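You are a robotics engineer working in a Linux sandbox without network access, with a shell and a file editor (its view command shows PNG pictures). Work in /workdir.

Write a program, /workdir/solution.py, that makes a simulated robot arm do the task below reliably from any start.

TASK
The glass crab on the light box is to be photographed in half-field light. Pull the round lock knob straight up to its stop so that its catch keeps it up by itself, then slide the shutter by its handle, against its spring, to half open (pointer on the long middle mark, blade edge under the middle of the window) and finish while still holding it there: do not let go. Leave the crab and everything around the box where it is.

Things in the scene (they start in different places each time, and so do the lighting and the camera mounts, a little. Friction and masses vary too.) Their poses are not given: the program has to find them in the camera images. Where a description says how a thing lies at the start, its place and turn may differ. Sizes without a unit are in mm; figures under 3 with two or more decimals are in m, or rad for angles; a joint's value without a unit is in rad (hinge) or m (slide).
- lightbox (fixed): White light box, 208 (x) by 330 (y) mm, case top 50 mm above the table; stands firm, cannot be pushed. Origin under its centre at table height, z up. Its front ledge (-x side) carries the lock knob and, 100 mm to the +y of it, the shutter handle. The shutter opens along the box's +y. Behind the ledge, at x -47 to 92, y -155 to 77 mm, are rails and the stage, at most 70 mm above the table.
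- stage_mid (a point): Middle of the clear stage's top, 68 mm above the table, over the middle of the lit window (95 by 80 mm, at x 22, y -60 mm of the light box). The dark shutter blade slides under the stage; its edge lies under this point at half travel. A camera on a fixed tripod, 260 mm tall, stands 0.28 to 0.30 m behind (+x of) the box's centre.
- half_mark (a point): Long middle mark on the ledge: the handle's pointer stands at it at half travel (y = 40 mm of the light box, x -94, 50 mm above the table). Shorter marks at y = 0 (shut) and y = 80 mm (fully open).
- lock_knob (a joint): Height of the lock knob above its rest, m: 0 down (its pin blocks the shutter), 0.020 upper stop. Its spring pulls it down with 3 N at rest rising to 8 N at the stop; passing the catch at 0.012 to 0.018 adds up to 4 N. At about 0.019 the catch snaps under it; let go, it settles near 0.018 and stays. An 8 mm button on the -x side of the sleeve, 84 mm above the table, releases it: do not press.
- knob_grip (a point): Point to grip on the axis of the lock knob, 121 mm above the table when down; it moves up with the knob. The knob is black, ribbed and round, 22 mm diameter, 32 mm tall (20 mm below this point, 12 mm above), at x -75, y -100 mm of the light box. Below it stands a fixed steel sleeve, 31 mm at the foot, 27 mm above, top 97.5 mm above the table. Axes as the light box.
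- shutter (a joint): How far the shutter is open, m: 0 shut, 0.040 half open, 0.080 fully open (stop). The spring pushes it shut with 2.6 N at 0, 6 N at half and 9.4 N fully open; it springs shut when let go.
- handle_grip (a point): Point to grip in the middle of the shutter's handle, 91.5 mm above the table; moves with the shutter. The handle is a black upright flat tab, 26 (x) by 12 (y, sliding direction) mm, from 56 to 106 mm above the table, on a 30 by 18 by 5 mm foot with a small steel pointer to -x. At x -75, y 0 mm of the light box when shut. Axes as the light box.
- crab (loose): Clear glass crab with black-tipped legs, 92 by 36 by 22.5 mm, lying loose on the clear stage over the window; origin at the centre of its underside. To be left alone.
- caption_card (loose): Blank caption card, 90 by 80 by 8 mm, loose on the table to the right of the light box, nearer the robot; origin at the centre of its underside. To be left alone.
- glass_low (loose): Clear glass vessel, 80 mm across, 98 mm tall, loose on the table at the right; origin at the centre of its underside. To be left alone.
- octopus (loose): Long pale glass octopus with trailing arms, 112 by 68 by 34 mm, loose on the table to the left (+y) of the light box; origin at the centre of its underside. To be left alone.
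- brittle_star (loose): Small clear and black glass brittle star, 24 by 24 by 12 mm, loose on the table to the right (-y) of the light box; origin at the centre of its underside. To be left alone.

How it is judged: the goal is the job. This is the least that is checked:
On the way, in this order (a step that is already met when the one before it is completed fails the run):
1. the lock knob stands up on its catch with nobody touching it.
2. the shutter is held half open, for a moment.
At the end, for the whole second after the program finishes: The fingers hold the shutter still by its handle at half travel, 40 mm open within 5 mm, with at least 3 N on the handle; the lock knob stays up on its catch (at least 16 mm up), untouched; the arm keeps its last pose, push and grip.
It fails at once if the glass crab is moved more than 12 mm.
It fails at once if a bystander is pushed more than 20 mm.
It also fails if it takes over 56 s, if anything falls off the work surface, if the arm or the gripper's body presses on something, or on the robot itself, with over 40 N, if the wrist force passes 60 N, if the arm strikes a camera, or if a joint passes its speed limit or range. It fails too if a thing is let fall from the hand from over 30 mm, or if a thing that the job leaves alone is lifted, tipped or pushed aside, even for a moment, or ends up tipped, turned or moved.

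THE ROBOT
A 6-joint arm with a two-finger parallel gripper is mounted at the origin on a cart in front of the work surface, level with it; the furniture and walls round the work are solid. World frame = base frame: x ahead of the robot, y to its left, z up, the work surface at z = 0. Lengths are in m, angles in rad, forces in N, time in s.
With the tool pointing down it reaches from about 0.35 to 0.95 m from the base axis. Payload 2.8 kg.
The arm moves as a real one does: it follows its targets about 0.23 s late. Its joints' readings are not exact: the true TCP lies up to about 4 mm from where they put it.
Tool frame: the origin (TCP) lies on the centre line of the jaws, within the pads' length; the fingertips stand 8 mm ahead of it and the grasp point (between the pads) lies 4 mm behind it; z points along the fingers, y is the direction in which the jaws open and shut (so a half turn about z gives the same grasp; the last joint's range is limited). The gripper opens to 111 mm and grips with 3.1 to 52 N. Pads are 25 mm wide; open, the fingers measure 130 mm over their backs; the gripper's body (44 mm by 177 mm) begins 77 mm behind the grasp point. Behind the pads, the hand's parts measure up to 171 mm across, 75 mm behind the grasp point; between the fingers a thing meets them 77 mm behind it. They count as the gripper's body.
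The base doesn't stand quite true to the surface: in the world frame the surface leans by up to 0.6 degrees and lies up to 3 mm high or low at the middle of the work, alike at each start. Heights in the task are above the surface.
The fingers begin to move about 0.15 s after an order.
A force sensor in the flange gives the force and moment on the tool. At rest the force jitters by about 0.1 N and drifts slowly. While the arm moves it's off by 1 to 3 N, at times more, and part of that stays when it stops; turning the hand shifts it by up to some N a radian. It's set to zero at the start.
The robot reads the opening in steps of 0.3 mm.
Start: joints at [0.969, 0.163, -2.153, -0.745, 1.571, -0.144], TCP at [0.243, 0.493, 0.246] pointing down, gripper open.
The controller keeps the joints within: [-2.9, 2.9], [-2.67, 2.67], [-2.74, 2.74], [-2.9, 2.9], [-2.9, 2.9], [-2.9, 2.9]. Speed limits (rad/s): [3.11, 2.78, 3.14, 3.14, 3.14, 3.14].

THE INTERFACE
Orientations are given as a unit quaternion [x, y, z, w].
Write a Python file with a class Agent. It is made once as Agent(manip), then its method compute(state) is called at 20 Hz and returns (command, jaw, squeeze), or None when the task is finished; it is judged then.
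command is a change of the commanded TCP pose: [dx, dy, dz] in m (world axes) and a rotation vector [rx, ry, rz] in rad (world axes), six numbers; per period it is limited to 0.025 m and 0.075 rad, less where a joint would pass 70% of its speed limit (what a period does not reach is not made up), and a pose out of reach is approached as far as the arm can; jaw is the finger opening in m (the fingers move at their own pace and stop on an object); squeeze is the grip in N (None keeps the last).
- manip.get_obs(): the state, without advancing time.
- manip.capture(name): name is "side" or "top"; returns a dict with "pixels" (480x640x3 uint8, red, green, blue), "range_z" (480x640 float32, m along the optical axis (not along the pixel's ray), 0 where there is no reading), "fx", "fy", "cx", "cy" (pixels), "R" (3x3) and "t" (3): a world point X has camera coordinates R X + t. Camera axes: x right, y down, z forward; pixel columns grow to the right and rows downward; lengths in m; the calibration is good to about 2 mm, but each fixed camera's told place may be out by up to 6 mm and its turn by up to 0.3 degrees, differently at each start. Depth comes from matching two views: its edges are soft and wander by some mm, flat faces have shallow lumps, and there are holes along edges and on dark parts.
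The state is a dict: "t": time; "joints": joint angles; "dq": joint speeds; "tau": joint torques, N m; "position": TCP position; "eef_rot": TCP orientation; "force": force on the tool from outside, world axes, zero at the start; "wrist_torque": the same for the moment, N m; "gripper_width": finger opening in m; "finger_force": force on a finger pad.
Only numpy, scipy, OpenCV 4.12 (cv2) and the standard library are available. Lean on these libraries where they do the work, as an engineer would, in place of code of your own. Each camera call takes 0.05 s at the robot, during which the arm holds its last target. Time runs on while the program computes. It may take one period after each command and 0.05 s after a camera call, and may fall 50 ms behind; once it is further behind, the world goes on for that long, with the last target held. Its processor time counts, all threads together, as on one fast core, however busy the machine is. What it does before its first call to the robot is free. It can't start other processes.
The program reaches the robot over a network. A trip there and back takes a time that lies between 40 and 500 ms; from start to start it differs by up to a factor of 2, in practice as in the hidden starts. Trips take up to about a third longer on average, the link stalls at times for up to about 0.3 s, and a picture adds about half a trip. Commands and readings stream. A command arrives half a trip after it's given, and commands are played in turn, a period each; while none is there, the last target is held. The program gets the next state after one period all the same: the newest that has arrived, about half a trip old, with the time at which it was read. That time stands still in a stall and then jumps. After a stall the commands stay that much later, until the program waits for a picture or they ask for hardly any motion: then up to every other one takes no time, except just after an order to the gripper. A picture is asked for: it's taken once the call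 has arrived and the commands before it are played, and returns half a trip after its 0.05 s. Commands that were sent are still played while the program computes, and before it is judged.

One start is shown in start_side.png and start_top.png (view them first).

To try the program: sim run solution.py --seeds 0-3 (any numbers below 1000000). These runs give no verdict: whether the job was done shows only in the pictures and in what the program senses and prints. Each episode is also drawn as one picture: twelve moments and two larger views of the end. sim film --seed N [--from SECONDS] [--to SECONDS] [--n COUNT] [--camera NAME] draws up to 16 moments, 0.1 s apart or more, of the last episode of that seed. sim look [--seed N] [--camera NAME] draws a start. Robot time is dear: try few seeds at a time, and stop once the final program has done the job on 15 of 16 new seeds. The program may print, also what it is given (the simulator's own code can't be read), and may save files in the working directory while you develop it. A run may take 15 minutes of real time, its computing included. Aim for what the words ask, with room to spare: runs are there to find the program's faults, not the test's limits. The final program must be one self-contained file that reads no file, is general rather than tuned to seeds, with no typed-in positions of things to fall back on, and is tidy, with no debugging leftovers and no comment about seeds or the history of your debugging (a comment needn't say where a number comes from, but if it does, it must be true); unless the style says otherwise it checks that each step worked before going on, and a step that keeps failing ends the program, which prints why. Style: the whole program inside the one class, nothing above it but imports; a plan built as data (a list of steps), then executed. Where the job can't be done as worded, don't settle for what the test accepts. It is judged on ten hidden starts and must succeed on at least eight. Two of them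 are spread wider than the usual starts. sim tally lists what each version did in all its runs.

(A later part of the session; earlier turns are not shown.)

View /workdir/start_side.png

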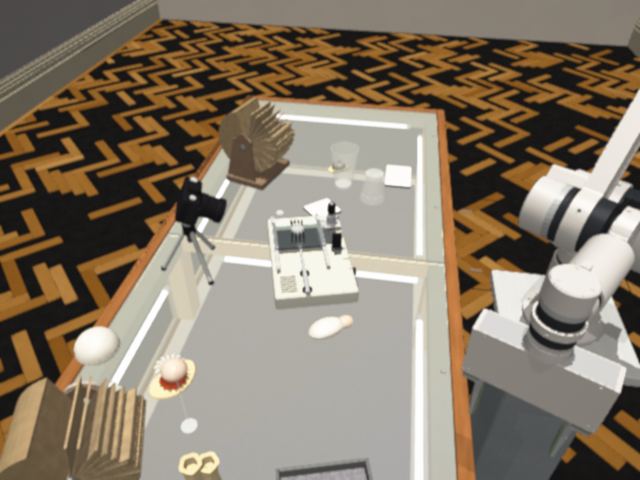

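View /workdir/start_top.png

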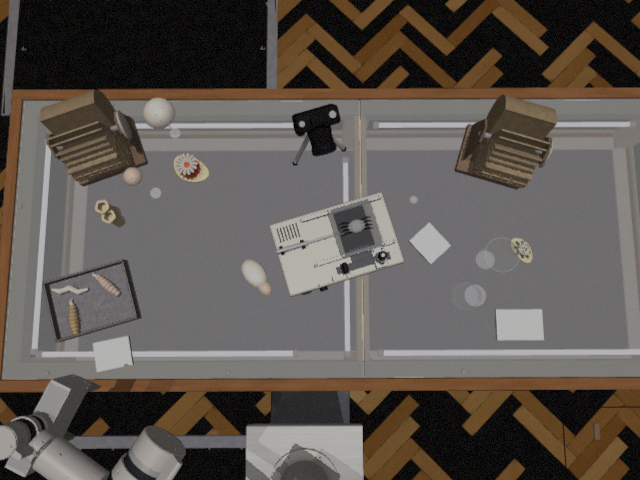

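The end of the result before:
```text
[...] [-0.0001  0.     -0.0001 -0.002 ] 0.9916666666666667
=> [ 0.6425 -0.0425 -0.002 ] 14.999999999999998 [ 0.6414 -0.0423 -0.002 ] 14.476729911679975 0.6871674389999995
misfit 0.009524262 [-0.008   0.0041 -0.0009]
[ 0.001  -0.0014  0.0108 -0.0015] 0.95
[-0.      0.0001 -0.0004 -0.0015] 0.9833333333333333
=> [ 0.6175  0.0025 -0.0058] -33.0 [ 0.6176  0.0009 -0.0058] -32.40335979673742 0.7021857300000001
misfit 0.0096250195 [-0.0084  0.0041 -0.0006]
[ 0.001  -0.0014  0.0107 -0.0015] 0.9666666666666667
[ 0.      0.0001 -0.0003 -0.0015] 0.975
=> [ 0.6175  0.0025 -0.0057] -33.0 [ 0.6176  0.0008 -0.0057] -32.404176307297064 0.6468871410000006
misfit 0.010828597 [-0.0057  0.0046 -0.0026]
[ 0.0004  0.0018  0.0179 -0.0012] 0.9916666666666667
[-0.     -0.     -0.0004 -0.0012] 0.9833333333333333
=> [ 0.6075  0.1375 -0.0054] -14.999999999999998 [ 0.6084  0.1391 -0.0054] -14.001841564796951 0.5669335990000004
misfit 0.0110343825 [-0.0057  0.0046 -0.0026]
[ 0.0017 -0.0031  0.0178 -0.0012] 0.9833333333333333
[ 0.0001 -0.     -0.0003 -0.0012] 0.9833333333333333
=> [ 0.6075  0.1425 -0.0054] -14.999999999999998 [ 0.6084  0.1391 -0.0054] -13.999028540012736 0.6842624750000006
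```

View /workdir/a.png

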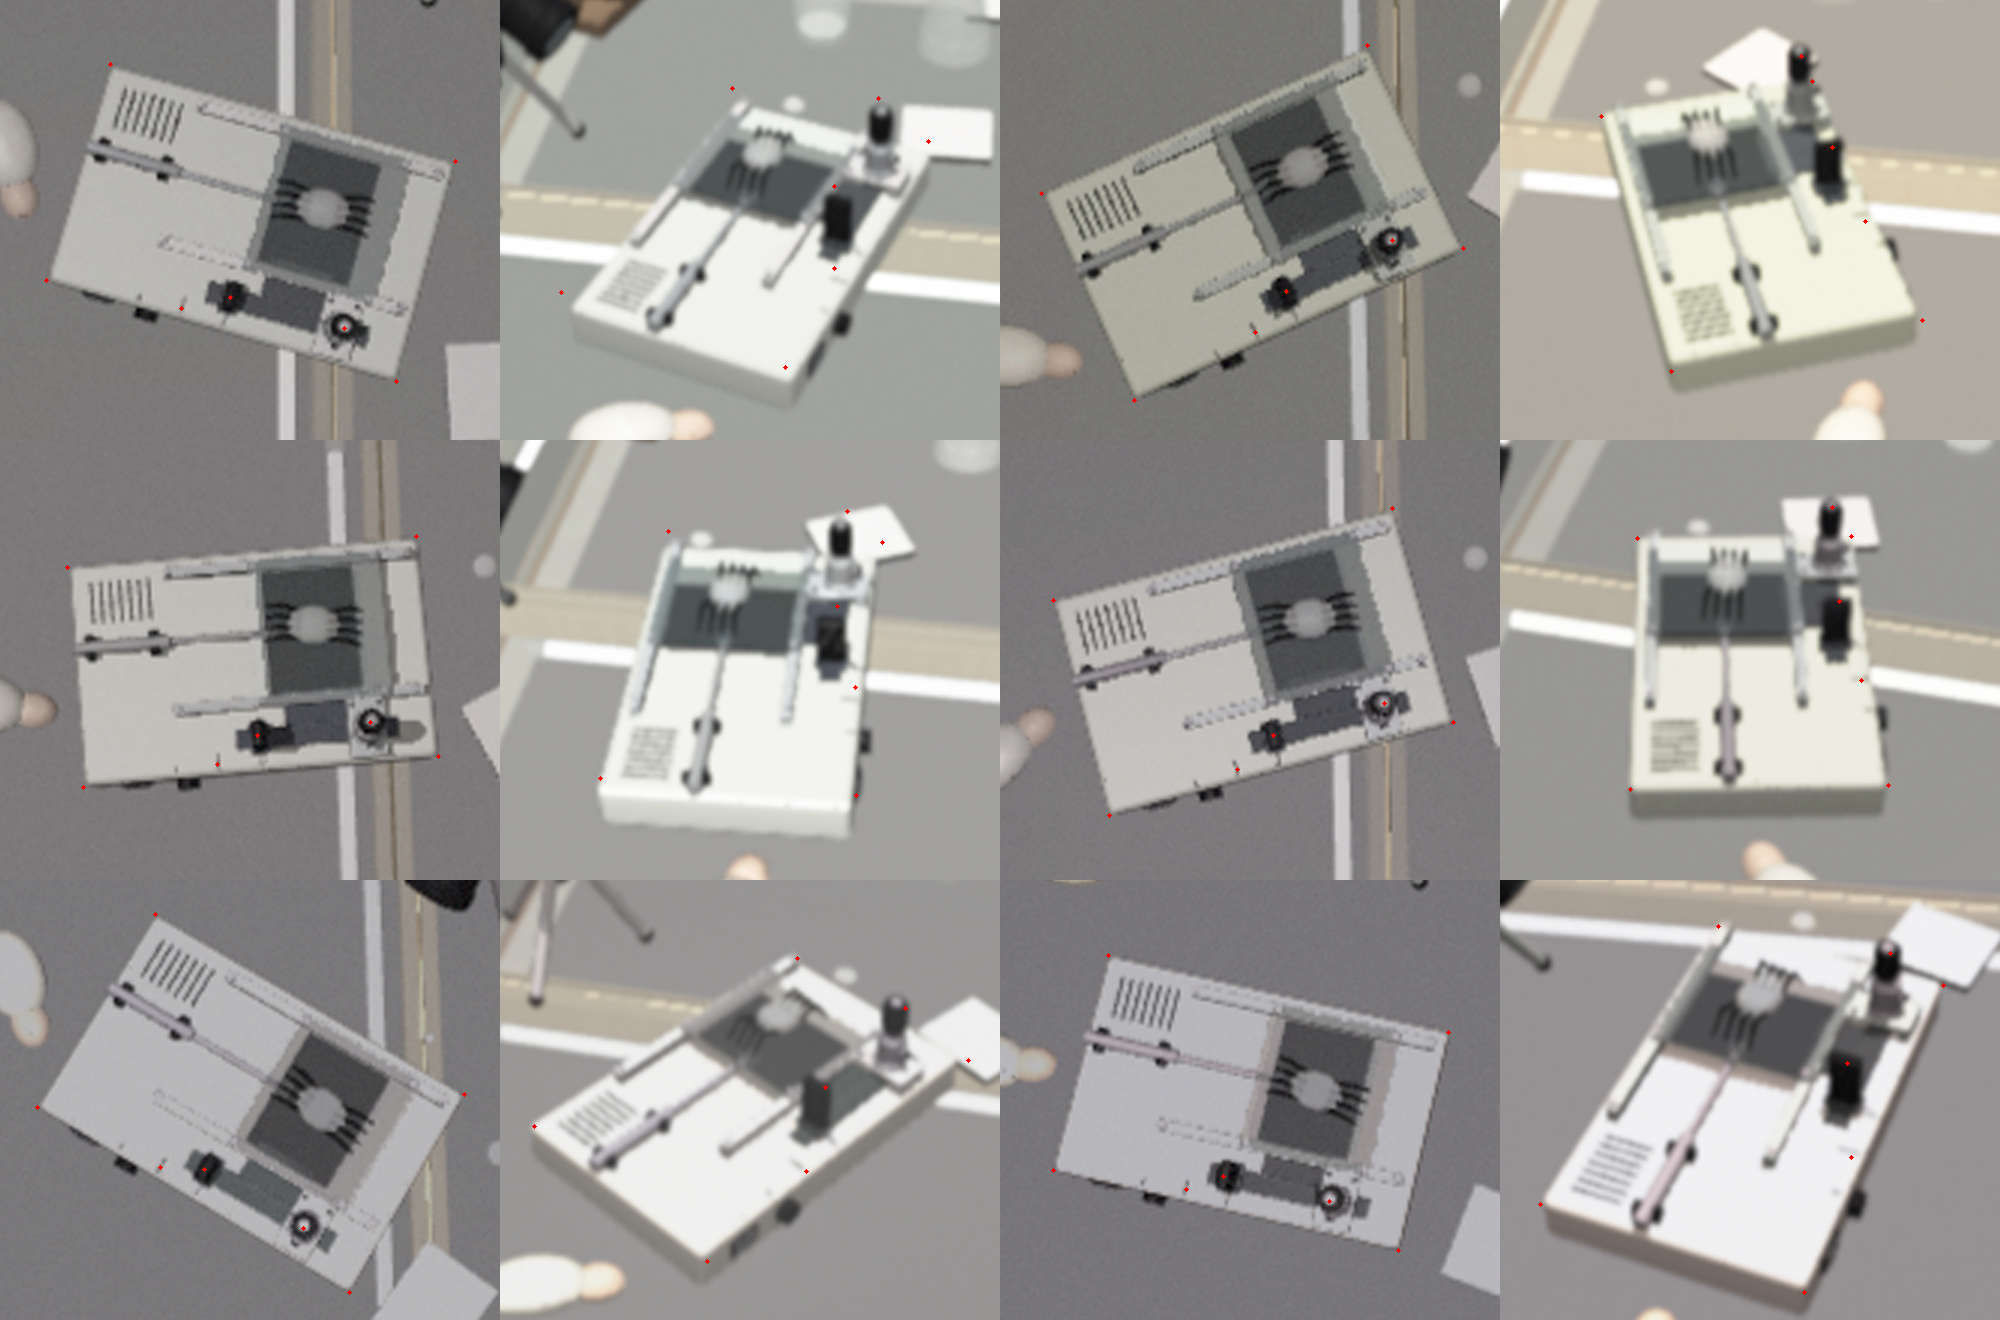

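```bash
cd /workdir; cp solution.py percep.py; cat percep.py > exp.py; cat >> exp.py <<'E'

    def compute(self, state):
        import pickle
        self.state = state
        if not hasattr(self, 'gen'):
            self.p = np.array(state['position']); self.R = Rotation.from_quat(state['eef_rot'])
            self.jaw = 0.07; self.sq = 4.0; self.log = []; self.tag=''
            self.gen = self.run()
        self.log.append((self.tag, dict(state), self.p.copy(), self.jaw))
        c = next(self.gen, None)
        if c is None:
            pickle.dump(self.log, open('exp.pkl', 'wb')); return None
        return c, self.jaw, self.sq

    def move(self, p, yaw=None, v=0.3, w=1.0):
        R = self.R if yaw is None else Rotation.from_euler('xz', [np.pi, yaw])
        d = np.r_[p - self.p, (R * self.R.inv()).as_rotvec()]
        T = 1.57*max(np.linalg.norm(d[:3]) / v, np.linalg.norm(d[3:]) / w)
        n = max(int(T / .05), 3)
        s = np.diff(.5 - .5 * np.cos(np.linspace(0, np.pi, n + 1)))
        for k in s:
            self.p = self.p + k * d[:3]
            yield k * d
        self.R = R

    def wait(self, T):
        for _ in range(int(T / .05)): yield np.zeros(6)

    def F(self):
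        return np.mean([l[1]['force'] for l in self.log[-4:]], 0)

    def rep(self, tag, B):
        s = self.state
        print(tag, 't %.2f'%s['t'], 'err', np.round((s['position'] - self.p) @ B * 1e3, 2), 'F', np.round(self.F() @ B, 2), 'w', s['gripper_width'], s['finger_force'], np.round(s['joints'],2))

    def run(self):
        shot = self.manip.capture('top')
        o, yaw = self.fit_box_outline(shot, *self.rough_box_pose(shot))
        o[2] = 0; B = self.turn(yaw)
        k = o + B @ self.KNOB - [0, 0, .004]
        yield from self.move(k + [0, 0, .07], yaw + np.pi / 2)
        yield from self.move(k, v=.1)
        for ax, ty in ((0, yaw + np.pi/2), (1, yaw)):
            if ax:
                yield from self.move(self.p + [0,0,.04], v=.15)
                yield from self.move(self.p, ty)
                yield from self.move(self.p - [0,0,.04], v=.15)
            yield from self.wait(1.2); self.rep('open', B); f0 = self.F()
            self.jaw = 0.0
            yield from self.wait(2.0); self.rep('closed', B)
            for i in range(2):
                df = (self.F() - f0) @ B
                gap = max(self.state['gripper_width'] - .022, 0) / 2
                yield from self.move(self.p + B[:, ax] * np.sign(df[ax]) * gap, v=.02)
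                yield from self.wait(1.3); self.rep('centred', B)
            if ax == 0: self.jaw = .06; yield from self.wait(.8)
        self.sq = 25
        yield from self.wait(1.0); self.rep('grip', B)
        z0 = self.p[2]; f0=self.F()
        for i in range(200):
            self.p = self.p + [0,0,.0002]
            yield np.array([0,0,.0002,0,0,0])
            if (self.state['force']-f0)[2] < -16 or self.p[2]-z0>.024: break
        yield from self.wait(1.0); self.rep('top', B)
        yield from self.move(np.r_[self.p[:2], z0+.018], v=.005)
        yield from self.wait(1.0); self.rep('back', B)
        self.jaw=.06
        yield from self.wait(1.0); self.rep('free', B)
E
sim run exp.py --seeds 0
cat > pl.py <<'E'
import pickle,numpy as np,sys
import matplotlib; matplotlib.use('Agg'); import matplotlib.pyplot as plt
L=pickle.load(open(sys.argv[1],'rb'))
t=np.array([l[1]['t'] for l in L]);g=lambda k:np.array([l[1][k] for l in L]);p=np.array([l[2] for l in L])
f,a=plt.subplots(5,figsize=(18,13),sharex=True)
a[0].plot(t,g('force'));a[1].plot(t,g('gripper_width')*1e3,t,[l[3]*1e3 for l in L],t,g('finger_force'))
a[2].plot(t,np.clip((g('position')-p)*1e3,-4,4));a[3].plot(t,g('position')[:,2]*1e3,t,p[:,2]*1e3);a[3].set_ylim(80,160);a[4].plot(t,t-.05*np.arange(len(t)))
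for x in a:x.grid()
plt.tight_layout();plt.savefig('a.png')
E
python3 pl.py exp.pkl; ls pics
```

```text
seed 0: ran (35.12 s, 0.28 s of it while the program computed)
  peaks (forces smoothed over 0.04 s; joint_speed as a share of its limit): {'wrist_N': 30.38, 'joint_speed': 0.31}
  printed:
    misfit 0.009550712 [-0.00584168  0.00372579  0.00803038]
    [-0.00149643  0.00259976 -0.01480985 -0.00249978] 0.9583333333333334
    [ 2.18852492e-05  7.40729508e-05  2.54347834e-04 -2.15436538e-03] 0.9833333333333333
    open t 6.44 err [0.17 0.43 0.68] F [-1.09  0.09 -0.36] w 0.070056 0.0 [-0.44  0.48 -2.27 -1.18  1.57 -1.73]
    closed t 8.44 err [-0.26  0.46  0.38] F [-8.85 -0.19  8.84] w 0.023688 4.029784323756758 [-0.44  0.48 -2.27 -1.18  1.57 -1.73]
    centred t 9.88 err [-0.16  0.56  0.03] F [-9.3  -2.01  9.31] w 0.022176 4.029338354898755 [-0.44  0.48 -2.27 -1.18  1.57 -1.73]
    centred t 11.32 err [-0.05  0.56  0.05] F [-9.16 -1.92  9.37] w 0.022176 4.030610411909947 [-0.44  0.48 -2.27 -1.18  1.57 -1.73]
    open t 16.53 err [ 0.21 -0.47  0.8 ] F [ 5.68 -4.28  0.36] w 0.059976 0.0 [-0.44  0.48 -2.27 -1.19  1.57 -0.16]
    closed t 18.53 err [-0.   -0.45  0.62] F [  8.74 -12.33  -2.58] w 0.029736 3.999261035642121 [-0.44  0.48 -2.27 -1.19  1.57 -0.16]
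    centred t 20.14 err [0.   3.4  0.62] F [  7.9 -12.2  -2.3] w 0.029736 3.9998155225475784 [-0.44  0.48 -2.27 -1.19  1.57 -0.17]
    centred t 21.73 err [-0.05  4.11  0.62] F [  9.29 -11.88  -2.86] w 0.023436 3.9997859462164342 [-0.44  0.48 -2.27 -1.19  1.57 -0.17]
    grip t 22.74 err [-0.1   3.37  0.67] F [ 11.63 -13.65  -3.24] w 0.02142 25.005431657707202 [-0.44  0.48 -2.27 -1.19  1.56 -0.17]
    top t 29.73 err [-0.8   3.46 -3.31] F [ 30.79 -17.16 -11.99] w 0.02142 24.999601288620994 [-0.44  0.42 -2.27 -1.12  1.56 -0.17]
    back t 32.58 err [-0.17  3.36  0.8 ] F [ 14.22 -14.48  -0.45] w 0.02142 25.007573597607156 [-0.44  0.43 -2.27 -1.13  1.56 -0.17]
    free t 33.58 err [-0.2   0.6   0.66] F [ 6.33 -3.57 -0.1 ] w 0.059976 0.0 [-0.45  0.43 -2.27 -1.13  1.57 -0.18]
seed 0 drawn, picture: /workdir/pics/film_7_0.png
1 run
film_7_0.png
Traceback (most recent call last):
  File "/workdir/pl.py", line 2, in <module>
    import matplotlib; matplotlib.use('Agg'); import matplotlib.pyplot as plt
    ^^^^^^^^^^^^^^^^^
ModuleNotFoundError: No module named 'matplotlib'
```

```bash
cd /workdir; cat > pl.py <<'E'
import pickle,numpy as np,sys,cv2
L=pickle.load(open(sys.argv[1],'rb'))
t=np.array([l[1]['t'] for l in L]);g=lambda k:np.array([l[1][k] for l in L]);p=np.array([l[2] for l in L])
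t0=float(sys.argv[2]) if len(sys.argv)>2 else 0;t1=float(sys.argv[3]) if len(sys.argv)>3 else t[-1]
m=(t>=t0)&(t<=t1);W,H=1800,270
def pan(Y,name,lim=None):
    Y=np.array(Y).reshape(len(t),-1)[m];im=np.full((H,W,3),255,np.uint8);lo,hi=lim or (Y.min(),Y.max()+1e-9)
    fy=lambda y:H-12-(y-lo)/(hi-lo)*(H-24);fx=lambda x:50+(x-t0)/(t1-t0)*(W-60)
    for x in range(int(t0)+1,int(t1)+1): cv2.line(im,(int(fx(x)),0),(int(fx(x)),H),(225,)*3);cv2.putText(im,str(x),(int(fx(x)),H-2),0,.35,0)
    st=min(s for s in (.05,.1,.2,.5,1,2,5,10,20,50,100) if (hi-lo)/s<12)
    for y in np.arange(np.ceil(lo/st)*st,hi,st): cv2.line(im,(50,int(fy(y))),(W,int(fy(y))),(225,)*3);cv2.putText(im,'%g'%round(y,2),(2,int(fy(y))),0,.4,0)
    for i,c in zip(range(Y.shape[1]),[(0,0,255),(0,160,0),(255,0,0)]): cv2.polylines(im,[np.c_[fx(t[m]),fy(np.clip(Y[:,i],lo,hi))].astype(np.int32)],False,c,1,cv2.LINE_AA)
    cv2.putText(im,name,(60,15),0,.5,0);return im
cv2.imwrite('a.png',np.vstack([pan(g('force'),'F'),pan(g('wrist_torque'),'T'),pan(np.c_[g('gripper_width')*1e3,[l[3]*1e3 for l in L],g('finger_force')],'w'),pan((g('position')-p)*1e3,'err',(-5,5)),pan(np.c_[g('position')[:,2],p[:,2]]*1e3,'z',(80,150))]))
E
python3 pl.py exp.pkl
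```

View /workdir/a.png

View /workdir/pics/film_7_0.png

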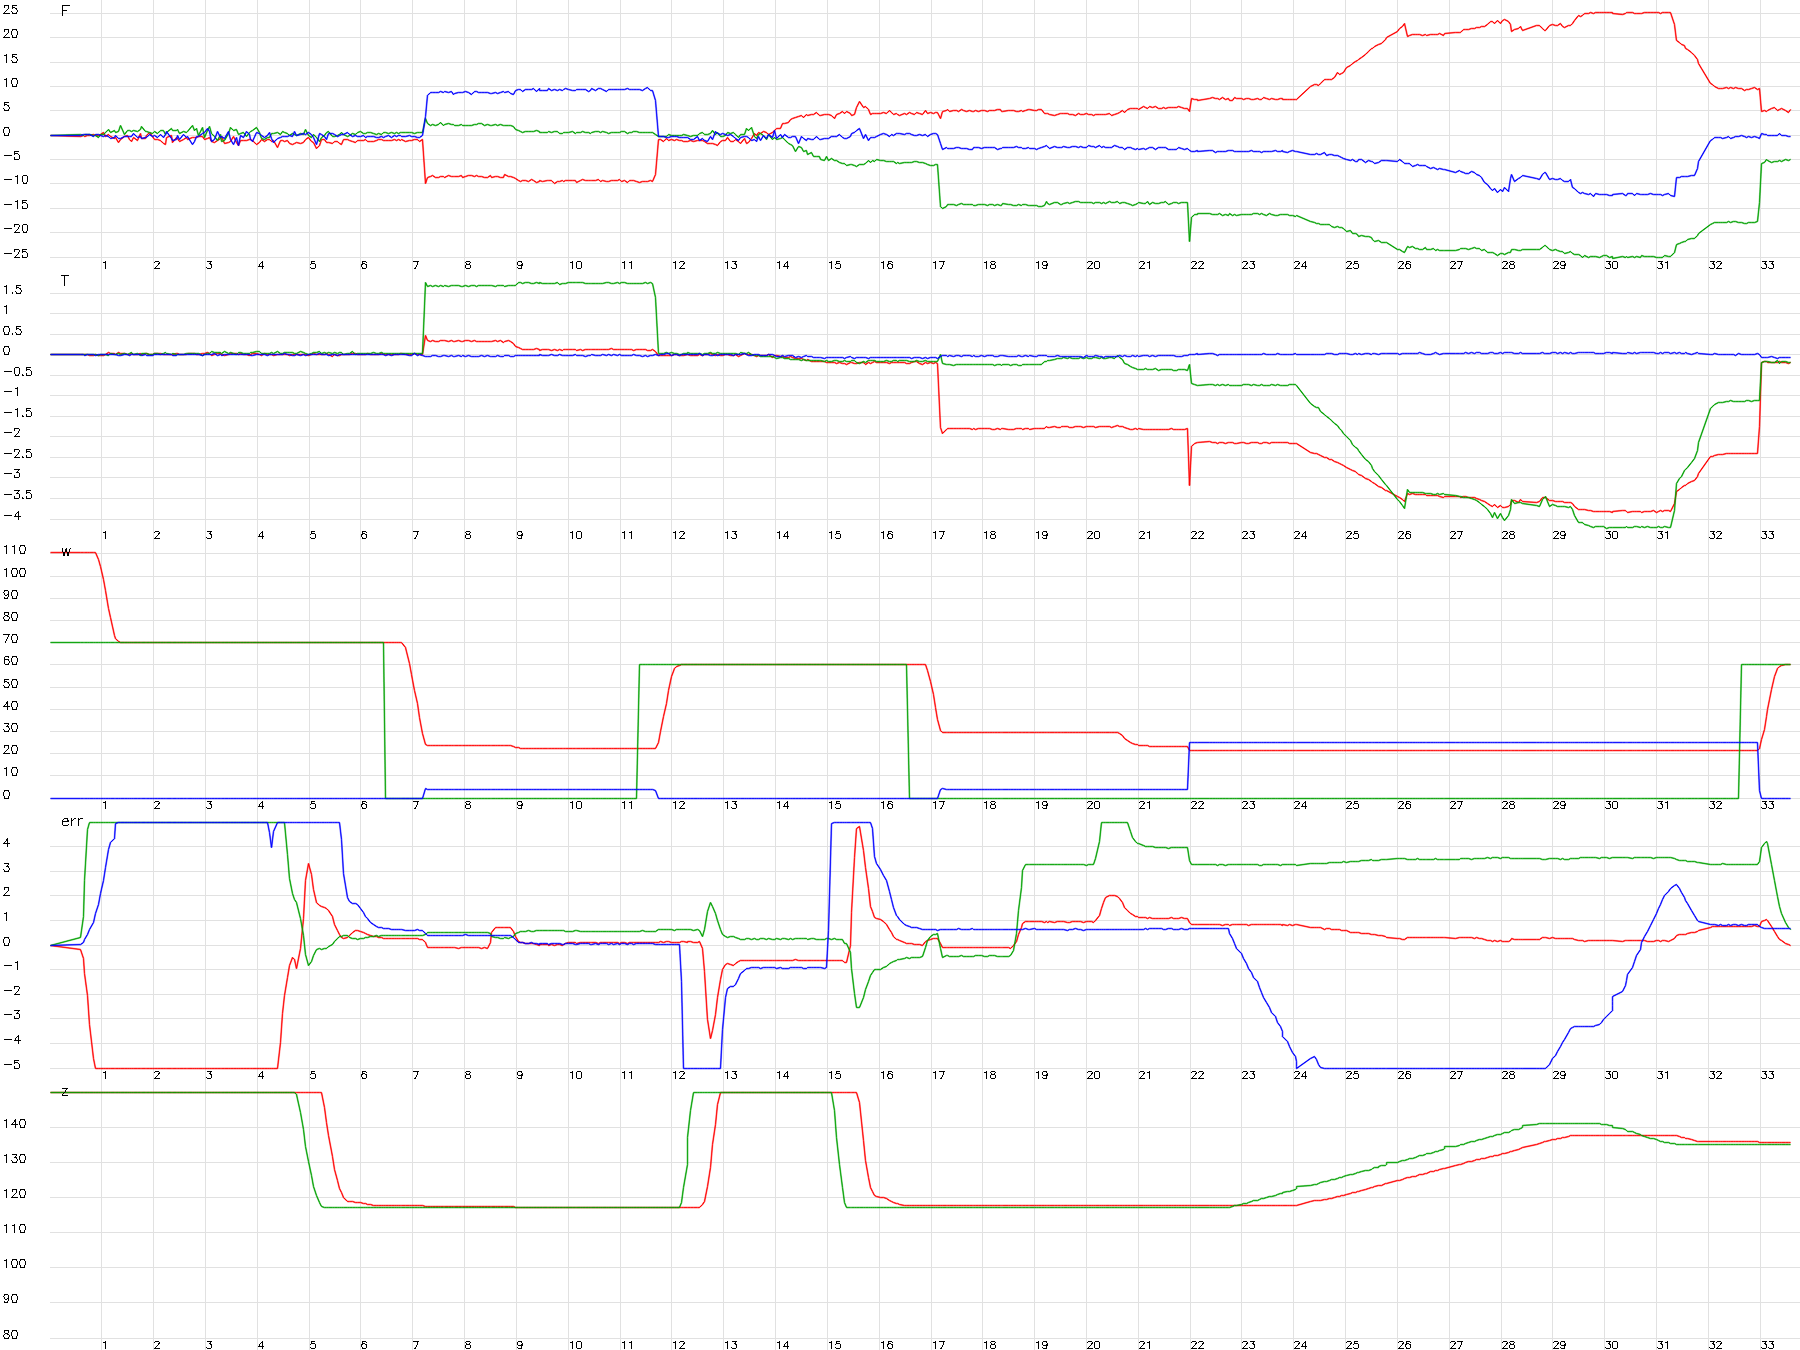

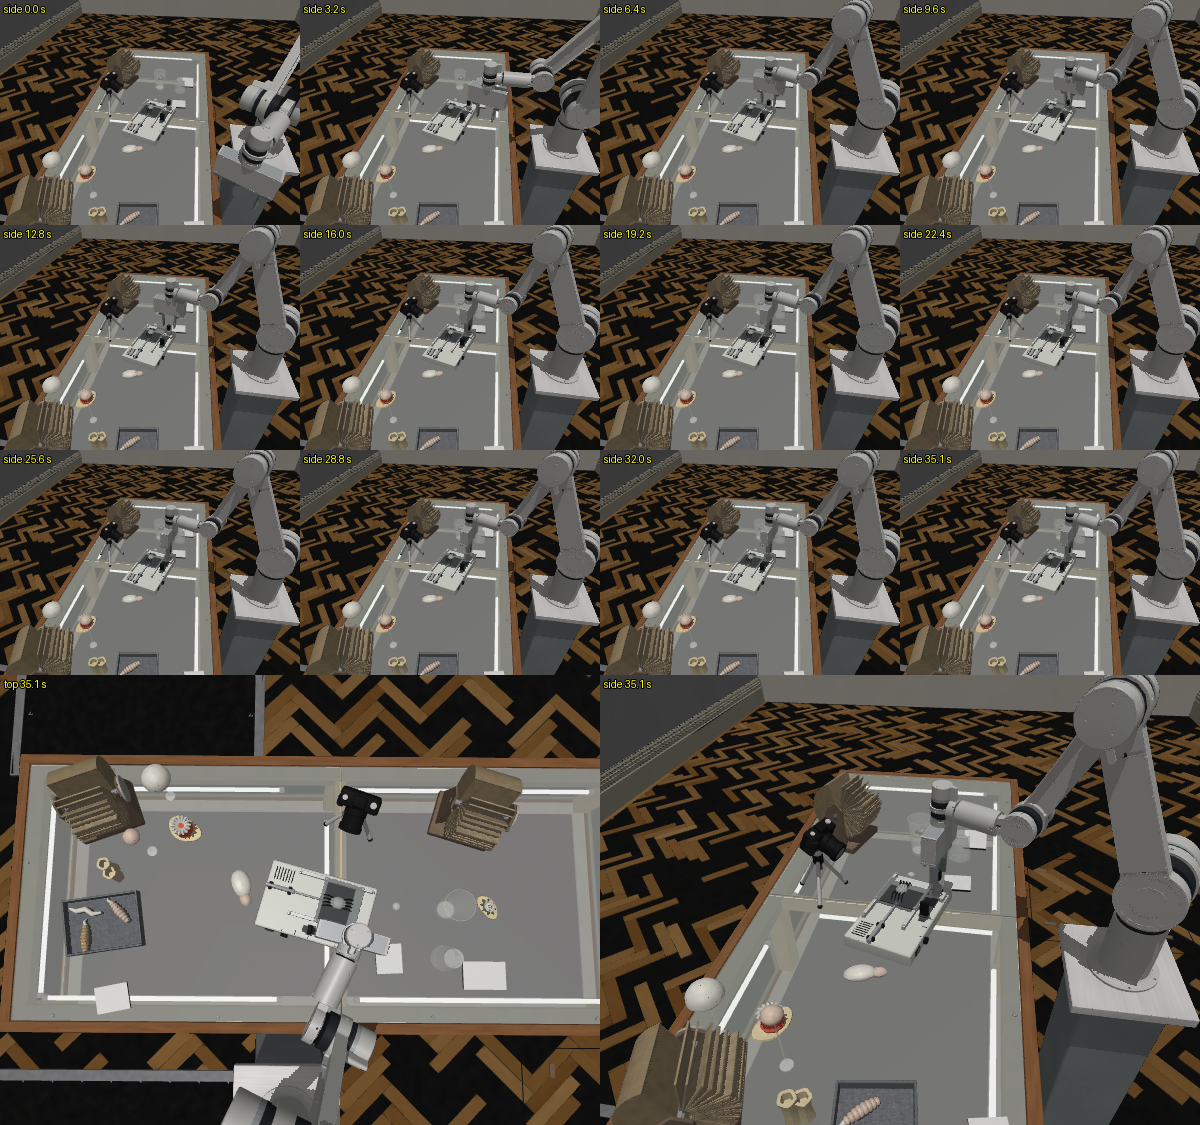

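```bash
cd /workdir; cat > j.py <<'E'
import pickle,numpy as np,sys
np.set_printoptions(precision=2,suppress=True,linewidth=200)
L=pickle.load(open('exp.pkl','rb'))
from scipy.spatial.transform import Rotation as R
B=R.from_euler('z',-15.83,degrees=True).as_matrix()
q0=L[310][1]['joints'];p0=L[310][1]['position']
for i in list(range(110,160,5))+list(range(300,len(L),4)):
    s=L[i][1];print('%.2f'%s['t'],'c',(L[i][2]-p0)@B*1e3,'p',(s['position']-p0)@B*1e3,'q',(s['joints']-q0)*1e3,'tau',s['tau'],'F',s['force']@B,'%.1f'%(s['gripper_width']*1e3))
E
python3 j.py
```

```text
6.04 c [-0.33  0.66 -3.07] p [ 0.06  1.07 -1.77] q [    1.21     3.97     1.53     0.64     1.79 -1571.08] tau [-14.96  -5.13   0.13  -8.5    0.49  -0.68] F [-1.09 -0.03 -0.01] 70.1
6.29 c [-0.33  0.66 -3.07] p [-0.12  1.12 -2.32] q [    1.25     5.04     1.35     0.2      1.81 -1571.08] tau [-15.    -5.48   0.1   -8.51   0.41  -0.67] F [-1.14 -0.16 -0.36] 70.1
6.53 c [-0.33  0.66 -3.07] p [-0.17  1.11 -2.41] q [    1.23     5.19     1.29     0.15     1.79 -1571.05] tau [-15.04  -5.22   0.08  -8.5    0.33  -0.66] F [-1.07  0.09 -0.08] 70.1
6.76 c [-0.33  0.66 -3.07] p [-0.18  1.11 -2.43] q [    1.23     5.24     1.29     0.15     1.78 -1571.07] tau [-15.08  -5.23   0.09  -8.49   0.25  -0.65] F [-1.15  0.25 -0.07] 70.1
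7.03 c [-0.33  0.66 -3.07] p [-0.2   1.12 -2.47] q [    1.23     5.29     1.27     0.16     1.79 -1571.06] tau [-15.12  -5.21   0.09  -8.5    0.14  -0.64] F [-0.98  0.02 -0.29] 48.6
7.29 c [-0.33  0.66 -3.07] p [-0.56  1.12 -2.67] q [    1.21     5.22     0.58     0.13     1.61 -1571.03] tau [-15.15  -5.19   2.12  -8.5    0.06  -0.62] F [-9.06  0.03  8.25] 23.7
7.54 c [-0.33  0.66 -3.07] p [-0.59  1.13 -2.69] q [    1.22     5.23     0.55     0.15     1.58 -1571.02] tau [-15.15  -5.18   1.61  -8.5    0.07  -0.61] F [-8.81  0.2   8.96] 23.7
7.78 c [-0.33  0.66 -3.07] p [-0.59  1.14 -2.7 ] q [    1.22     5.24     0.56     0.18     1.62 -1571.05] tau [-15.15  -5.18   1.6   -8.49   0.09  -0.62] F [-8.7  -0.24  8.44] 23.7
8.02 c [-0.33  0.66 -3.07] p [-0.56  1.14 -2.67] q [    1.23     5.22     0.58     0.12     1.6  -1571.02] tau [-15.16  -5.17   1.61  -8.51   0.07  -0.61] F [-8.69 -0.4   9.02] 23.7
8.27 c [-0.33  0.66 -3.07] p [-0.58  1.13 -2.69] q [    1.21     5.24     0.57     0.15     1.62 -1571.03] tau [-15.15  -5.17   1.61  -8.49   0.06  -0.63] F [-8.87 -0.05  8.86] 23.7
15.53 c [-1.27  0.66 -3.07] p [ 2.69 -0.25 36.17] q [  0.02 -94.48  19.85 103.82   0.79  -4.46] tau [-2.56 47.31 -1.   -8.78 -1.08  0.7 ] F [ 5.75 -4.84  0.5 ] 60.0
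15.74 c [-1.27  0.66 -3.07] p [ 2.26 -0.2  10.32] q [  0.01 -25.79   9.11  32.05   0.75  -0.68] tau [ -1.59 -27.84   0.69  -8.81  -1.14   0.71] F [ 7.35 -3.99  0.16] 60.0
15.92 c [-1.27  0.66 -3.07] p [ 0.07 -0.    0.52] q [ 0.02 -2.07  1.72  5.53 -0.01 -0.07] tau [  1.74 -16.89   0.8   -8.59  -0.88   0.72] F [ 5.8  -3.87 -0.42] 60.0
16.13 c [-1.27  0.66 -3.07] p [-0.21  0.04 -0.46] q [ 0.01  1.23 -1.11 -2.74 -0.    0.07] tau [ 5.86 -4.03  0.14 -8.48 -0.83  0.71] F [ 5.67 -3.89  0.08] 60.0
16.34 c [-1.27  0.66 -3.07] p [-0.87  0.14 -1.87] q [-0.01  3.75 -2.08 -4.15  0.    0.1 ] tau [ 9.8  -6.05  0.13 -8.52 -0.8   0.72] F [ 5.87 -4.35  0.28] 60.0
16.53 c [-1.27  0.66 -3.07] p [-1.06  0.2  -2.28] q [ 0.03  4.47 -2.33 -4.46  0.02  0.1 ] tau [13.44 -5.34  0.06 -8.52 -0.76  0.71] F [ 5.66 -4.21  0.35] 60.0
16.73 c [-1.27  0.66 -3.07] p [-1.11  0.18 -2.36] q [ 0.    4.61 -2.4  -4.55 -0.02  0.09] tau [17.08 -5.16  0.04 -8.5  -0.74  0.71] F [ 5.86 -3.87 -0.08] 60.0
16.94 c [-1.27  0.66 -3.07] p [-1.12  0.89 -2.45] q [ 1.27  4.77 -2.41 -4.58  0.02  0.1 ] tau [14.3  -5.18  0.01 -8.51 -0.71  0.72] F [ 6.   -4.57 -0.14] 57.5
17.13 c [-1.27  0.66 -3.07] p [-1.14  1.17 -2.48] q [ 1.79  4.81 -2.43 -4.55 -0.01  0.08] tau [14.77 -5.15 -0.07 -8.52 -0.69  0.71] F [ 6.21 -4.45  0.24] 35.5
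17.32 c [-1.27  0.66 -3.07] p [-1.24  0.21 -2.44] q [ 1.7   4.81 -2.38 -4.65 -4.11  0.08] tau [14.8  -5.13 -0.08 -8.51  0.87  0.72] F [  8.97 -12.22  -2.66] 29.7
17.52 c [-1.27  0.66 -3.07] p [-1.23  0.2  -2.41] q [ 1.68  4.75 -2.38 -4.63 -4.13  0.08] tau [14.8  -5.13 -0.1  -8.51  0.87  0.71] F [  8.62 -12.27  -2.45] 29.7
17.73 c [-1.27  0.66 -3.07] p [-1.24  0.2  -2.45] q [ 1.68  4.82 -2.36 -4.6  -4.1   0.03] tau [14.8  -5.12 -0.09 -8.52  0.85  0.71] F [  8.77 -12.24  -2.89] 29.7
17.92 c [-1.27  0.66 -3.07] p [-1.24  0.21 -2.44] q [ 1.7   4.8  -2.36 -4.59 -4.12  0.09] tau [14.8  -5.12 -0.1  -8.52  0.86  0.72] F [  8.66 -12.33  -2.53] 29.7
18.13 c [-1.27  0.66 -3.07] p [-1.24  0.21 -2.44] q [ 1.71  4.81 -2.36 -4.6  -4.13  0.07] tau [14.79 -5.11 -0.1  -8.52  0.85  0.71] F [  8.74 -12.27  -2.4 ] 29.7
18.33 c [-1.27  0.66 -3.07] p [-1.24  0.19 -2.43] q [ 1.67  4.8  -2.36 -4.62 -4.14  0.08] tau [14.79 -5.12 -0.09 -8.52  0.87  0.72] F [  8.99 -12.49  -2.75] 29.7
18.53 c [-1.27  0.66 -3.07] p [-1.27  0.22 -2.46] q [ 1.7   4.8  -2.41 -4.59 -4.11  0.08] tau [14.79 -5.12 -0.09 -8.51  0.86  0.71] F [  8.87 -12.32  -2.57] 29.7
18.74 c [-1.27 -2.24 -3.07] p [-1.24  0.2  -2.44] q [ 1.69  4.81 -2.36 -4.61 -4.12  0.08] tau [14.8  -5.12 -0.09 -8.52  0.86  0.72] F [  8.78 -12.45  -2.57] 29.7
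18.91 c [-1.27 -3.2  -3.07] p [-1.23  0.2  -2.43] q [ 1.68  4.79 -2.35 -4.61 -4.11  0.06] tau [13.27 -5.1  -0.07 -8.51  0.86  0.65] F [  8.93 -12.36  -2.67] 29.7
19.12 c [-1.27 -3.2  -3.07] p [-1.24  0.2  -2.44] q [ 1.69  4.8  -2.37 -4.61 -4.12  0.06] tau [-1.37 -4.79  0.25 -8.46  0.86 -0.76] F [  8.98 -12.55  -2.56] 29.7
19.29 c [-1.27 -3.2  -3.07] p [-1.26  0.2  -2.46] q [ 1.68  4.82 -2.38 -4.58 -4.14 -2.37] tau [-5.8  -4.67  0.41 -8.42  0.86 -0.68] F [  8.   -12.49  -2.67] 29.7
19.52 c [-1.27 -3.2  -3.07] p [-1.25  0.22 -2.44] q [ 1.71  4.78 -2.38 -4.6  -4.1  -3.31] tau [-6.95 -4.64  0.46 -8.41  0.86 -0.68] F [  8.19 -12.43  -2.5 ] 29.7
19.73 c [-1.27 -3.2  -3.07] p [-1.24  0.2  -2.46] q [ 1.7   4.84 -2.35 -4.59 -4.14 -3.42] tau [-7.07 -4.65  0.46 -8.4   0.85 -0.68] F [  7.9  -12.18  -2.34] 29.7
19.94 c [-1.27 -3.2  -3.07] p [-1.28  0.21 -2.48] q [ 1.69  4.83 -2.42 -4.59 -4.12 -3.44] tau [-7.1  -4.63  0.48 -8.4   0.86 -0.68] F [  7.86 -12.04  -2.42] 29.7
20.14 c [-1.27 -3.2  -3.07] p [-1.26  0.2  -2.45] q [ 1.7   4.8  -2.39 -4.58 -4.17 -3.47] tau [-7.11 -4.64  0.46 -8.4   0.86 -0.68] F [  7.78 -12.45  -2.27] 29.7
20.33 c [-1.27 -6.1  -3.07] p [-1.26  0.21 -2.46] q [ 1.71  4.82 -2.4  -4.6  -4.16 -3.44] tau [-7.11 -4.63  0.46 -8.4   0.86 -0.69] F [  7.86 -12.06  -2.3 ] 29.7
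20.54 c [-1.27 -7.07 -3.07] p [-1.25  0.19 -2.44] q [ 1.67  4.78 -2.38 -4.58 -4.14 -3.81] tau [-11.74  -4.53   0.58  -8.38   0.85  -0.73] F [  7.85 -12.21  -2.1 ] 29.7
20.74 c [-1.27 -7.07 -3.07] p [-1.29 -1.39 -2.45] q [-1.21  4.8  -2.38 -4.6  -4.1  -7.75] tau [-10.65  -4.12   0.99  -8.3    0.87  -0.67] F [  8.26 -12.08  -2.84] 26.7
20.94 c [-1.27 -7.07 -3.07] p [-1.29 -2.7  -2.43] q [-3.58  4.8  -2.35 -4.62 -4.12 -9.85] tau [-10.72  -4.02   1.15  -8.26   0.87  -0.68] F [  9.1  -12.25  -2.84] 23.9
21.13 c [-1.27 -7.07 -3.07] p [-1.3  -2.91 -2.42] q [ -3.98   4.77  -2.35  -4.6   -4.1  -10.36] tau [-10.94  -4.     1.19  -8.25   0.87  -0.68] F [  9.23 -11.86  -2.95] 23.7
21.32 c [-1.27 -7.07 -3.07] p [-1.29 -2.96 -2.42] q [ -4.06   4.8   -2.34  -4.63  -4.11 -10.45] tau [-10.99  -4.     1.2   -8.26   0.87  -0.67] F [  9.47 -11.97  -2.95] 23.4
21.53 c [-1.27 -7.07 -3.07] p [-1.31 -2.95 -2.44] q [ -4.05   4.8   -2.37  -4.63  -4.11 -10.49] tau [-10.99  -3.99   1.2   -8.25   0.87  -0.68] F [  9.12 -11.63  -2.55] 23.4
21.73 c [-1.27 -7.07 -3.07] p [-1.31 -2.96 -2.45] q [ -4.07   4.84  -2.36  -4.62  -4.11 -10.47] tau [-10.99  -4.     1.21  -8.25   0.87  -0.68] F [  9.22 -11.76  -2.87] 23.4
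21.94 c [-1.27 -7.07 -3.07] p [-1.3  -2.96 -2.43] q [ -4.06   4.8   -2.35  -4.61  -4.14 -10.49] tau [-11.    -3.99   1.2   -8.26   0.85  -0.67] F [  9.13 -11.76  -2.66] 23.4
22.13 c [-1.27 -7.07 -3.07] p [-1.37 -3.71 -2.42] q [ -4.48   4.84  -2.31  -4.67  -6.43 -10.52] tau [-9.81 -3.99  1.21 -8.25  1.79 -0.68] F [ 11.61 -13.69  -3.22] 21.4
22.15 c [-1.27 -7.07 -3.07] p [-1.36 -3.71 -2.4 ] q [ -4.46   4.79  -2.3   -4.65  -6.48 -10.5 ] tau [-9.79 -4.01  1.21 -8.25  1.78 -0.68] F [ 11.28 -13.59  -3.41] 21.4
22.53 c [-1.27 -7.07 -3.07] p [-1.36 -3.72 -2.41] q [ -4.48   4.82  -2.3   -4.66  -6.48 -10.5 ] tau [-9.8  -4.    1.2  -8.26  1.77 -0.68] F [ 11.71 -13.57  -3.33] 21.4
22.74 c [-1.27 -7.07 -3.07] p [-1.37 -3.71 -2.41] q [ -4.48   4.8   -2.31  -4.64  -6.43 -10.51] tau [-9.8  -4.    1.21 -8.24  1.78 -0.67] F [ 11.69 -13.75  -3.13] 21.4
22.90 c [-1.27 -7.07 -2.27] p [-1.37 -3.7  -2.41] q [ -4.46   4.8   -2.34  -4.68  -6.46 -10.52] tau [-9.8  -3.98  1.22 -8.26  1.77 -0.67] F [ 11.66 -13.74  -3.35] 21.4
23.13 c [-1.27 -7.07 -1.47] p [-1.38 -3.71 -2.42] q [ -4.48   4.8   -2.35  -4.65  -6.45 -10.49] tau [-9.8  -7.4   1.39 -7.83  1.77 -0.67] F [ 11.77 -13.67  -3.24] 21.4
23.33 c [-1.27 -7.07 -0.67] p [-1.36 -3.72 -2.4 ] q [ -4.49   4.8   -2.31  -4.65  -6.47 -10.5 ] tau [ -9.81 -17.03   1.98  -6.25   1.78  -0.68] F [ 11.55 -13.54  -3.3 ] 21.4
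23.53 c [-1.27 -7.07  0.13] p [-1.36 -3.7  -2.4 ] q [ -4.46   4.79  -2.32  -4.66  -6.47 -10.5 ] tau [ -9.81 -28.08   2.66  -4.29   1.77  -0.66] F [ 11.42 -13.5   -3.32] 21.4
23.74 c [-1.27 -7.07  0.93] p [-1.37 -3.72 -2.4 ] q [ -4.49   4.78  -2.32  -4.65  -6.47 -10.49] tau [ -9.81 -39.85   3.44  -2.12   1.78  -0.67] F [ 11.72 -13.61  -3.41] 21.4
23.92 c [-1.27 -7.07  1.73] p [-1.36 -3.7  -2.41] q [ -4.47   4.81  -2.3   -4.64  -6.45 -10.51] tau [ -9.8  -49.76   4.1   -0.29   1.77  -0.65] F [ 11.58 -13.77  -3.26] 21.4
24.06 c [-1.27 -7.07  2.53] p [-1.36 -3.72 -2.41] q [ -4.49   4.81  -2.29  -4.65  -6.47 -10.51] tau [ -9.81 -57.67   4.64   1.18   1.77  -0.67] F [ 11.62 -13.77  -3.39] 21.4
24.32 c [-1.27 -7.07  3.33] p [-1.47 -3.68 -1.28] q [ -4.46   1.43  -2.27  -1.37  -6.44 -10.48] tau [ -9.8  -50.89   5.65   0.95   1.78  -0.67] F [ 14.4  -14.3   -3.89] 21.4
24.52 c [-1.27 -7.07  4.13] p [-1.5  -3.69 -0.85] q [ -4.48   0.18  -2.26  -0.21  -6.45 -10.46] tau [ -9.81 -52.12   6.01   1.11   1.79  -0.68] F [ 15.29 -14.66  -3.85] 21.4
24.73 c [-1.27 -7.07  4.93] p [-1.56 -3.67 -0.36] q [ -4.45  -1.31  -2.23   1.32  -6.48 -10.51] tau [ -9.8  -52.01   6.69   1.39   1.78  -0.65] F [ 16.05 -14.94  -3.97] 21.4
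24.93 c [-1.27 -7.07  5.73] p [-1.61 -3.67  0.38] q [ -4.47  -3.46  -2.19   3.34  -6.47 -10.53] tau [ -9.79 -51.52   7.47   1.66   1.77  -0.67] F [ 17.46 -14.79  -4.51] 21.4
25.14 c [-1.27 -7.07  6.53] p [-1.68 -3.67  1.25] q [ -4.5   -6.02  -2.17   5.74  -6.47 -10.51] tau [ -9.81 -51.28   8.39   1.99   1.78  -0.67] F [ 19.7  -15.48  -4.91] 21.4
25.31 c [-1.27 -7.07  7.33] p [-1.74 -3.65  1.9 ] q [ -4.47  -7.94  -2.12   7.62  -6.46 -10.49] tau [ -9.81 -51.09   9.12   2.24   1.78  -0.68] F [ 20.99 -15.44  -4.93] 21.4
25.52 c [-1.27 -7.07  8.13] p [-1.8  -3.64  2.77] q [ -4.48 -10.48  -2.09  10.01  -6.43 -10.48] tau [ -9.8  -50.83  10.07   2.59   1.77  -0.68] F [ 23.07 -15.69  -5.48] 21.4
25.69 c [-1.27 -7.07  8.93] p [-1.86 -3.63  3.45] q [ -4.47 -12.44  -2.07  11.82  -6.45 -10.49] tau [ -9.81 -50.64  10.83   2.87   1.78  -0.68] F [ 24.23 -16.03  -5.12] 21.4
25.78 c [-1.27 -7.07  9.73] p [-1.9  -3.65  3.8 ] q [ -4.53 -13.49  -2.05  12.86  -6.46 -10.53] tau [ -9.79 -50.53  11.25   3.02   1.77  -0.67] F [ 25.29 -15.8   -5.13] 21.4
26.14 c [-1.27 -7.07 10.53] p [-2.02 -3.61  5.23] q [ -4.49 -17.68  -1.99  16.82  -6.49 -10.51] tau [ -9.81 -50.11  12.88   3.62   1.79  -0.67] F [ 28.72 -16.77  -5.79] 21.4
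26.34 c [-1.27 -7.07 11.33] p [-1.93 -3.64  6.  ] q [ -4.52 -19.88  -1.15  20.13  -6.45 -10.49] tau [ -9.81 -50.66  11.62   3.13   1.78  -0.67] F [ 26.29 -16.77  -6.3 ] 21.4
26.54 c [-1.27 -7.07 12.13] p [-1.92 -3.64  6.79] q [ -4.51 -22.15  -0.75  22.82  -6.48 -10.5 ] tau [ -9.8  -50.64  11.67   3.12   1.78  -0.66] F [ 26.27 -16.51  -6.27] 21.4
26.73 c [-1.27 -7.07 12.93] p [-1.94 -3.61  7.51] q [ -4.48 -24.29  -0.4   25.4   -6.44 -10.48] tau [ -9.8  -50.71  11.72   3.11   1.78  -0.67] F [ 26.31 -17.05  -6.85] 21.4
26.92 c [-1.27 -7.07 13.73] p [-1.93 -3.65  8.25] q [ -4.53 -26.37   0.    27.89  -6.47 -10.5 ] tau [ -9.8  -50.79  11.76   3.1    1.77  -0.67] F [ 26.5  -17.05  -7.11] 21.4
27.12 c [-1.27 -7.07 14.53] p [-1.95 -3.63  9.03] q [ -4.51 -28.7    0.39  30.71  -6.46 -10.5 ] tau [ -9.79 -50.85  11.83   3.09   1.77  -0.66] F [ 26.83 -16.88  -7.58] 21.4
27.32 c [-1.27 -7.07 15.33] p [-1.93 -3.61  9.8 ] q [ -4.48 -30.86   0.81  33.27  -6.43 -10.5 ] tau [ -9.8  -50.91  11.87   3.08   1.78  -0.67] F [ 27.15 -16.42  -7.87] 21.4
27.52 c [-1.27 -7.07 16.13] p [-1.95 -3.62 10.59] q [ -4.49 -33.17   1.25  36.12  -6.44 -10.5 ] tau [ -9.8  -51.09  11.95   3.04   1.78  -0.67] F [ 27.56 -16.37  -8.  ] 21.4
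27.74 c [-1.27 -7.07 16.93] p [-2.04 -3.61 11.28] q [ -4.51 -35.43   1.66  39.25  -6.45 -10.47] tau [ -9.8  -52.17  12.02   2.91   1.78  -0.66] F [ 28.53 -16.94 -10.17] 21.4
27.93 c [-1.27 -7.07 17.73] p [-2.08 -3.61 11.89] q [ -4.51 -37.32   2.08  41.83  -6.47 -10.52] tau [ -9.8  -52.73  12.11   2.78   1.78  -0.66] F [ 29.4  -17.22 -11.79] 21.4
28.14 c [-1.27 -7.07 18.53] p [-2.09 -3.61 12.72] q [ -4.51 -39.71   2.53  44.75  -6.47 -10.51] tau [ -9.81 -52.68  12.2    2.8    1.78  -0.68] F [ 29.13 -16.71 -11.56] 21.4
28.33 c [-1.27 -7.07 19.33] p [-2.02 -3.63 13.66] q [ -4.51 -42.15   2.93  47.17  -6.51 -10.52] tau [ -9.8  -51.18  12.31   2.92   1.76  -0.67] F [ 27.59 -16.77  -8.9 ] 21.4
28.42 c [-1.27 -7.07 20.13] p [-2.02 -3.62 14.01] q [ -4.5  -43.11   3.1   48.27  -6.48 -10.51] tau [ -9.8  -51.38  12.25   2.98   1.77  -0.67] F [ 27.22 -16.74  -8.28] 21.4
28.74 c [-1.27 -7.07 20.93] p [-2.01 -3.61 15.26] q [ -4.49 -46.68   3.86  52.68  -6.46 -10.51] tau [ -9.8  -51.67  12.42   2.89   1.77  -0.68] F [ 28.04 -16.48  -9.12] 21.4
28.93 c [-1.27 -7.07 20.93] p [-1.98 -3.61 16.07] q [ -4.48 -48.85   4.26  55.08  -6.48 -10.53] tau [ -9.8  -51.11  12.36   2.97   1.78  -0.68] F [ 28.15 -16.33  -9.  ] 21.4
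29.14 c [-1.27 -7.07 20.93] p [-1.97 -3.64 16.79] q [ -4.53 -50.92   4.77  57.76  -6.48 -10.49] tau [ -9.79 -51.66  12.36   3.     1.78  -0.67] F [ 28.53 -16.81  -8.95] 21.4
29.33 c [-1.27 -7.07 20.93] p [-1.96 -3.63 17.51] q [ -4.51 -52.92   5.16  60.08  -6.45 -10.5 ] tau [ -9.8  -50.61  12.44   2.93   1.79  -0.67] F [ 28.19 -16.88  -9.08] 21.4
29.53 c [-1.27 -7.07 20.93] p [-2.05 -3.61 17.62] q [ -4.51 -53.46   5.22  61.02  -6.43 -10.52] tau [ -9.81 -52.37  12.73   2.92   1.79  -0.67] F [ 30.26 -17.02 -11.92] 21.4
29.73 c [-1.27 -7.07 20.93] p [-2.07 -3.61 17.61] q [ -4.5  -53.49   5.23  61.15  -6.47 -10.49] tau [ -9.78 -52.41  12.77   2.94   1.78  -0.66] F [ 30.94 -17.05 -12.02] 21.4
29.93 c [-1.27 -7.07 20.75] p [-2.08 -3.62 17.6 ] q [ -4.52 -53.48   5.23  61.18  -6.47 -10.52] tau [ -9.8  -52.46  12.78   2.95   1.78  -0.68] F [ 31.04 -17.13 -12.15] 21.4
30.14 c [-1.27 -7.07 20.26] p [-2.08 -3.62 17.61] q [ -4.51 -53.49   5.25  61.22  -6.49 -10.51] tau [ -9.8  -52.11  12.76   2.89   1.77  -0.66] F [ 31.03 -17.12 -12.27] 21.4
30.33 c [-1.27 -7.07 19.5 ] p [-2.09 -3.62 17.6 ] q [ -4.52 -53.5    5.21  61.18  -6.48 -10.53] tau [ -9.8  -49.1   12.5    2.44   1.78  -0.69] F [ 30.76 -17.22 -12.  ] 21.4
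30.53 c [-1.27 -7.07 18.56] p [-2.06 -3.63 17.62] q [ -4.52 -53.51   5.25  61.18  -6.49 -10.5 ] tau [ -9.8  -45.52  12.12   1.74   1.78  -0.68] F [ 31.09 -17.13 -11.95] 21.4
30.72 c [-1.27 -7.07 17.54] p [-2.05 -3.6  17.64] q [ -4.48 -53.52   5.26  61.19  -6.46 -10.48] tau [ -9.8  -38.74  11.5    0.59   1.78  -0.66] F [ 30.8  -17.01 -12.19] 21.4
30.93 c [-1.27 -7.07 16.57] p [-2.08 -3.63 17.61] q [ -4.54 -53.51   5.22  61.19  -6.47 -10.48] tau [ -9.8  -26.6   10.34  -1.61   1.77  -0.67] F [ 31.13 -17.13 -12.25] 21.4
31.12 c [-1.27 -7.07 15.76] p [-2.08 -3.6  17.61] q [ -4.48 -53.51   5.23  61.2   -6.46 -10.52] tau [ -9.8  -14.49   9.19  -3.91   1.77  -0.67] F [ 31.12 -17.31 -12.45] 21.4
31.34 c [-1.27 -7.07 15.19] p [-1.99 -3.61 17.61] q [ -4.48 -53.24   5.15  60.43  -6.48 -10.51] tau [-9.81 -3.78  7.72 -5.93  1.8  -0.68] F [ 28.41 -16.95 -12.62] 21.4
31.53 c [-1.27 -7.07 14.94] p [-1.78 -3.66 16.85] q [ -4.5  -50.73   5.11  57.58  -6.46 -10.51] tau [-9.8  -5.7   6.58 -6.    1.77 -0.67] F [ 23.61 -15.88  -8.43] 21.4
31.73 c [-1.27 -7.07 14.93] p [-1.7  -3.68 16.11] q [ -4.5  -48.6    5.08  55.61  -6.51 -10.49] tau [-9.8  -5.99  5.67 -6.38  1.78 -0.67] F [ 21.57 -15.85  -8.27] 21.4
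31.82 c [-1.27 -7.07 14.93] p [-1.62 -3.68 15.89] q [ -4.49 -47.82   5.08  54.7   -6.46 -10.48] tau [-9.79 -5.53  5.32 -6.28  1.77 -0.66] F [ 19.78 -15.34  -5.34] 21.4
32.12 c [-1.27 -7.07 14.93] p [-1.46 -3.71 15.74] q [ -4.48 -46.97   5.01  53.16  -6.5  -10.48] tau [-9.79 -3.35  4.84 -6.4   1.78 -0.66] F [ 14.53 -14.49  -0.49] 21.4
32.34 c [-1.27 -7.07 14.93] p [-1.44 -3.71 15.73] q [ -4.49 -46.89   5.02  53.02  -6.49 -10.51] tau [-9.79 -3.19  4.79 -6.43  1.78 -0.66] F [ 14.27 -14.6   -0.5 ] 21.4
32.52 c [-1.27 -7.07 14.93] p [-1.42 -3.72 15.75] q [ -4.49 -46.9    5.04  53.    -6.5  -10.49] tau [-9.79 -3.17  4.79 -6.43  1.78 -0.68] F [ 14.28 -14.37  -0.33] 21.4
32.73 c [-1.27 -7.07 14.93] p [-1.43 -3.71 15.73] q [ -4.47 -46.87   5.03  53.01  -6.53 -10.48] tau [-9.79 -3.17  4.78 -6.45  1.77 -0.67] F [ 14.01 -14.76  -0.44] 21.4
32.94 c [-1.27 -7.07 14.93] p [-1.42 -3.7  15.74] q [ -4.46 -46.89   5.03  52.99  -6.49 -10.47] tau [-9.8  -3.17  4.79 -6.45  1.78 -0.67] F [ 13.93 -14.44  -0.42] 21.4
33.12 c [-1.27 -7.07 14.93] p [-1.44 -2.73 15.58] q [ -4.33 -46.84   4.84  53.26  -2.55 -11.69] tau [-18.53  -2.68   6.39  -5.6    0.93  -0.68] F [ 5.95 -3.42  0.22] 36.8
33.33 c [-1.27 -7.07 14.93] p [-1.46 -5.09 15.59] q [ -9.25 -46.86   4.82  53.22  -0.99 -12.92] tau [-14.53  -1.64   9.69  -3.89   0.94  -0.71] F [ 6.46 -3.74 -0.04] 58.5
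33.54 c [-1.27 -7.07 14.93] p [-1.46 -6.4  15.6 ] q [-11.89 -46.86   4.86  53.24  -0.31 -13.53] tau [-14.7   -0.62  13.02  -2.15   0.94  -0.72] F [ 5.98 -3.76 -0.17] 60.0
```

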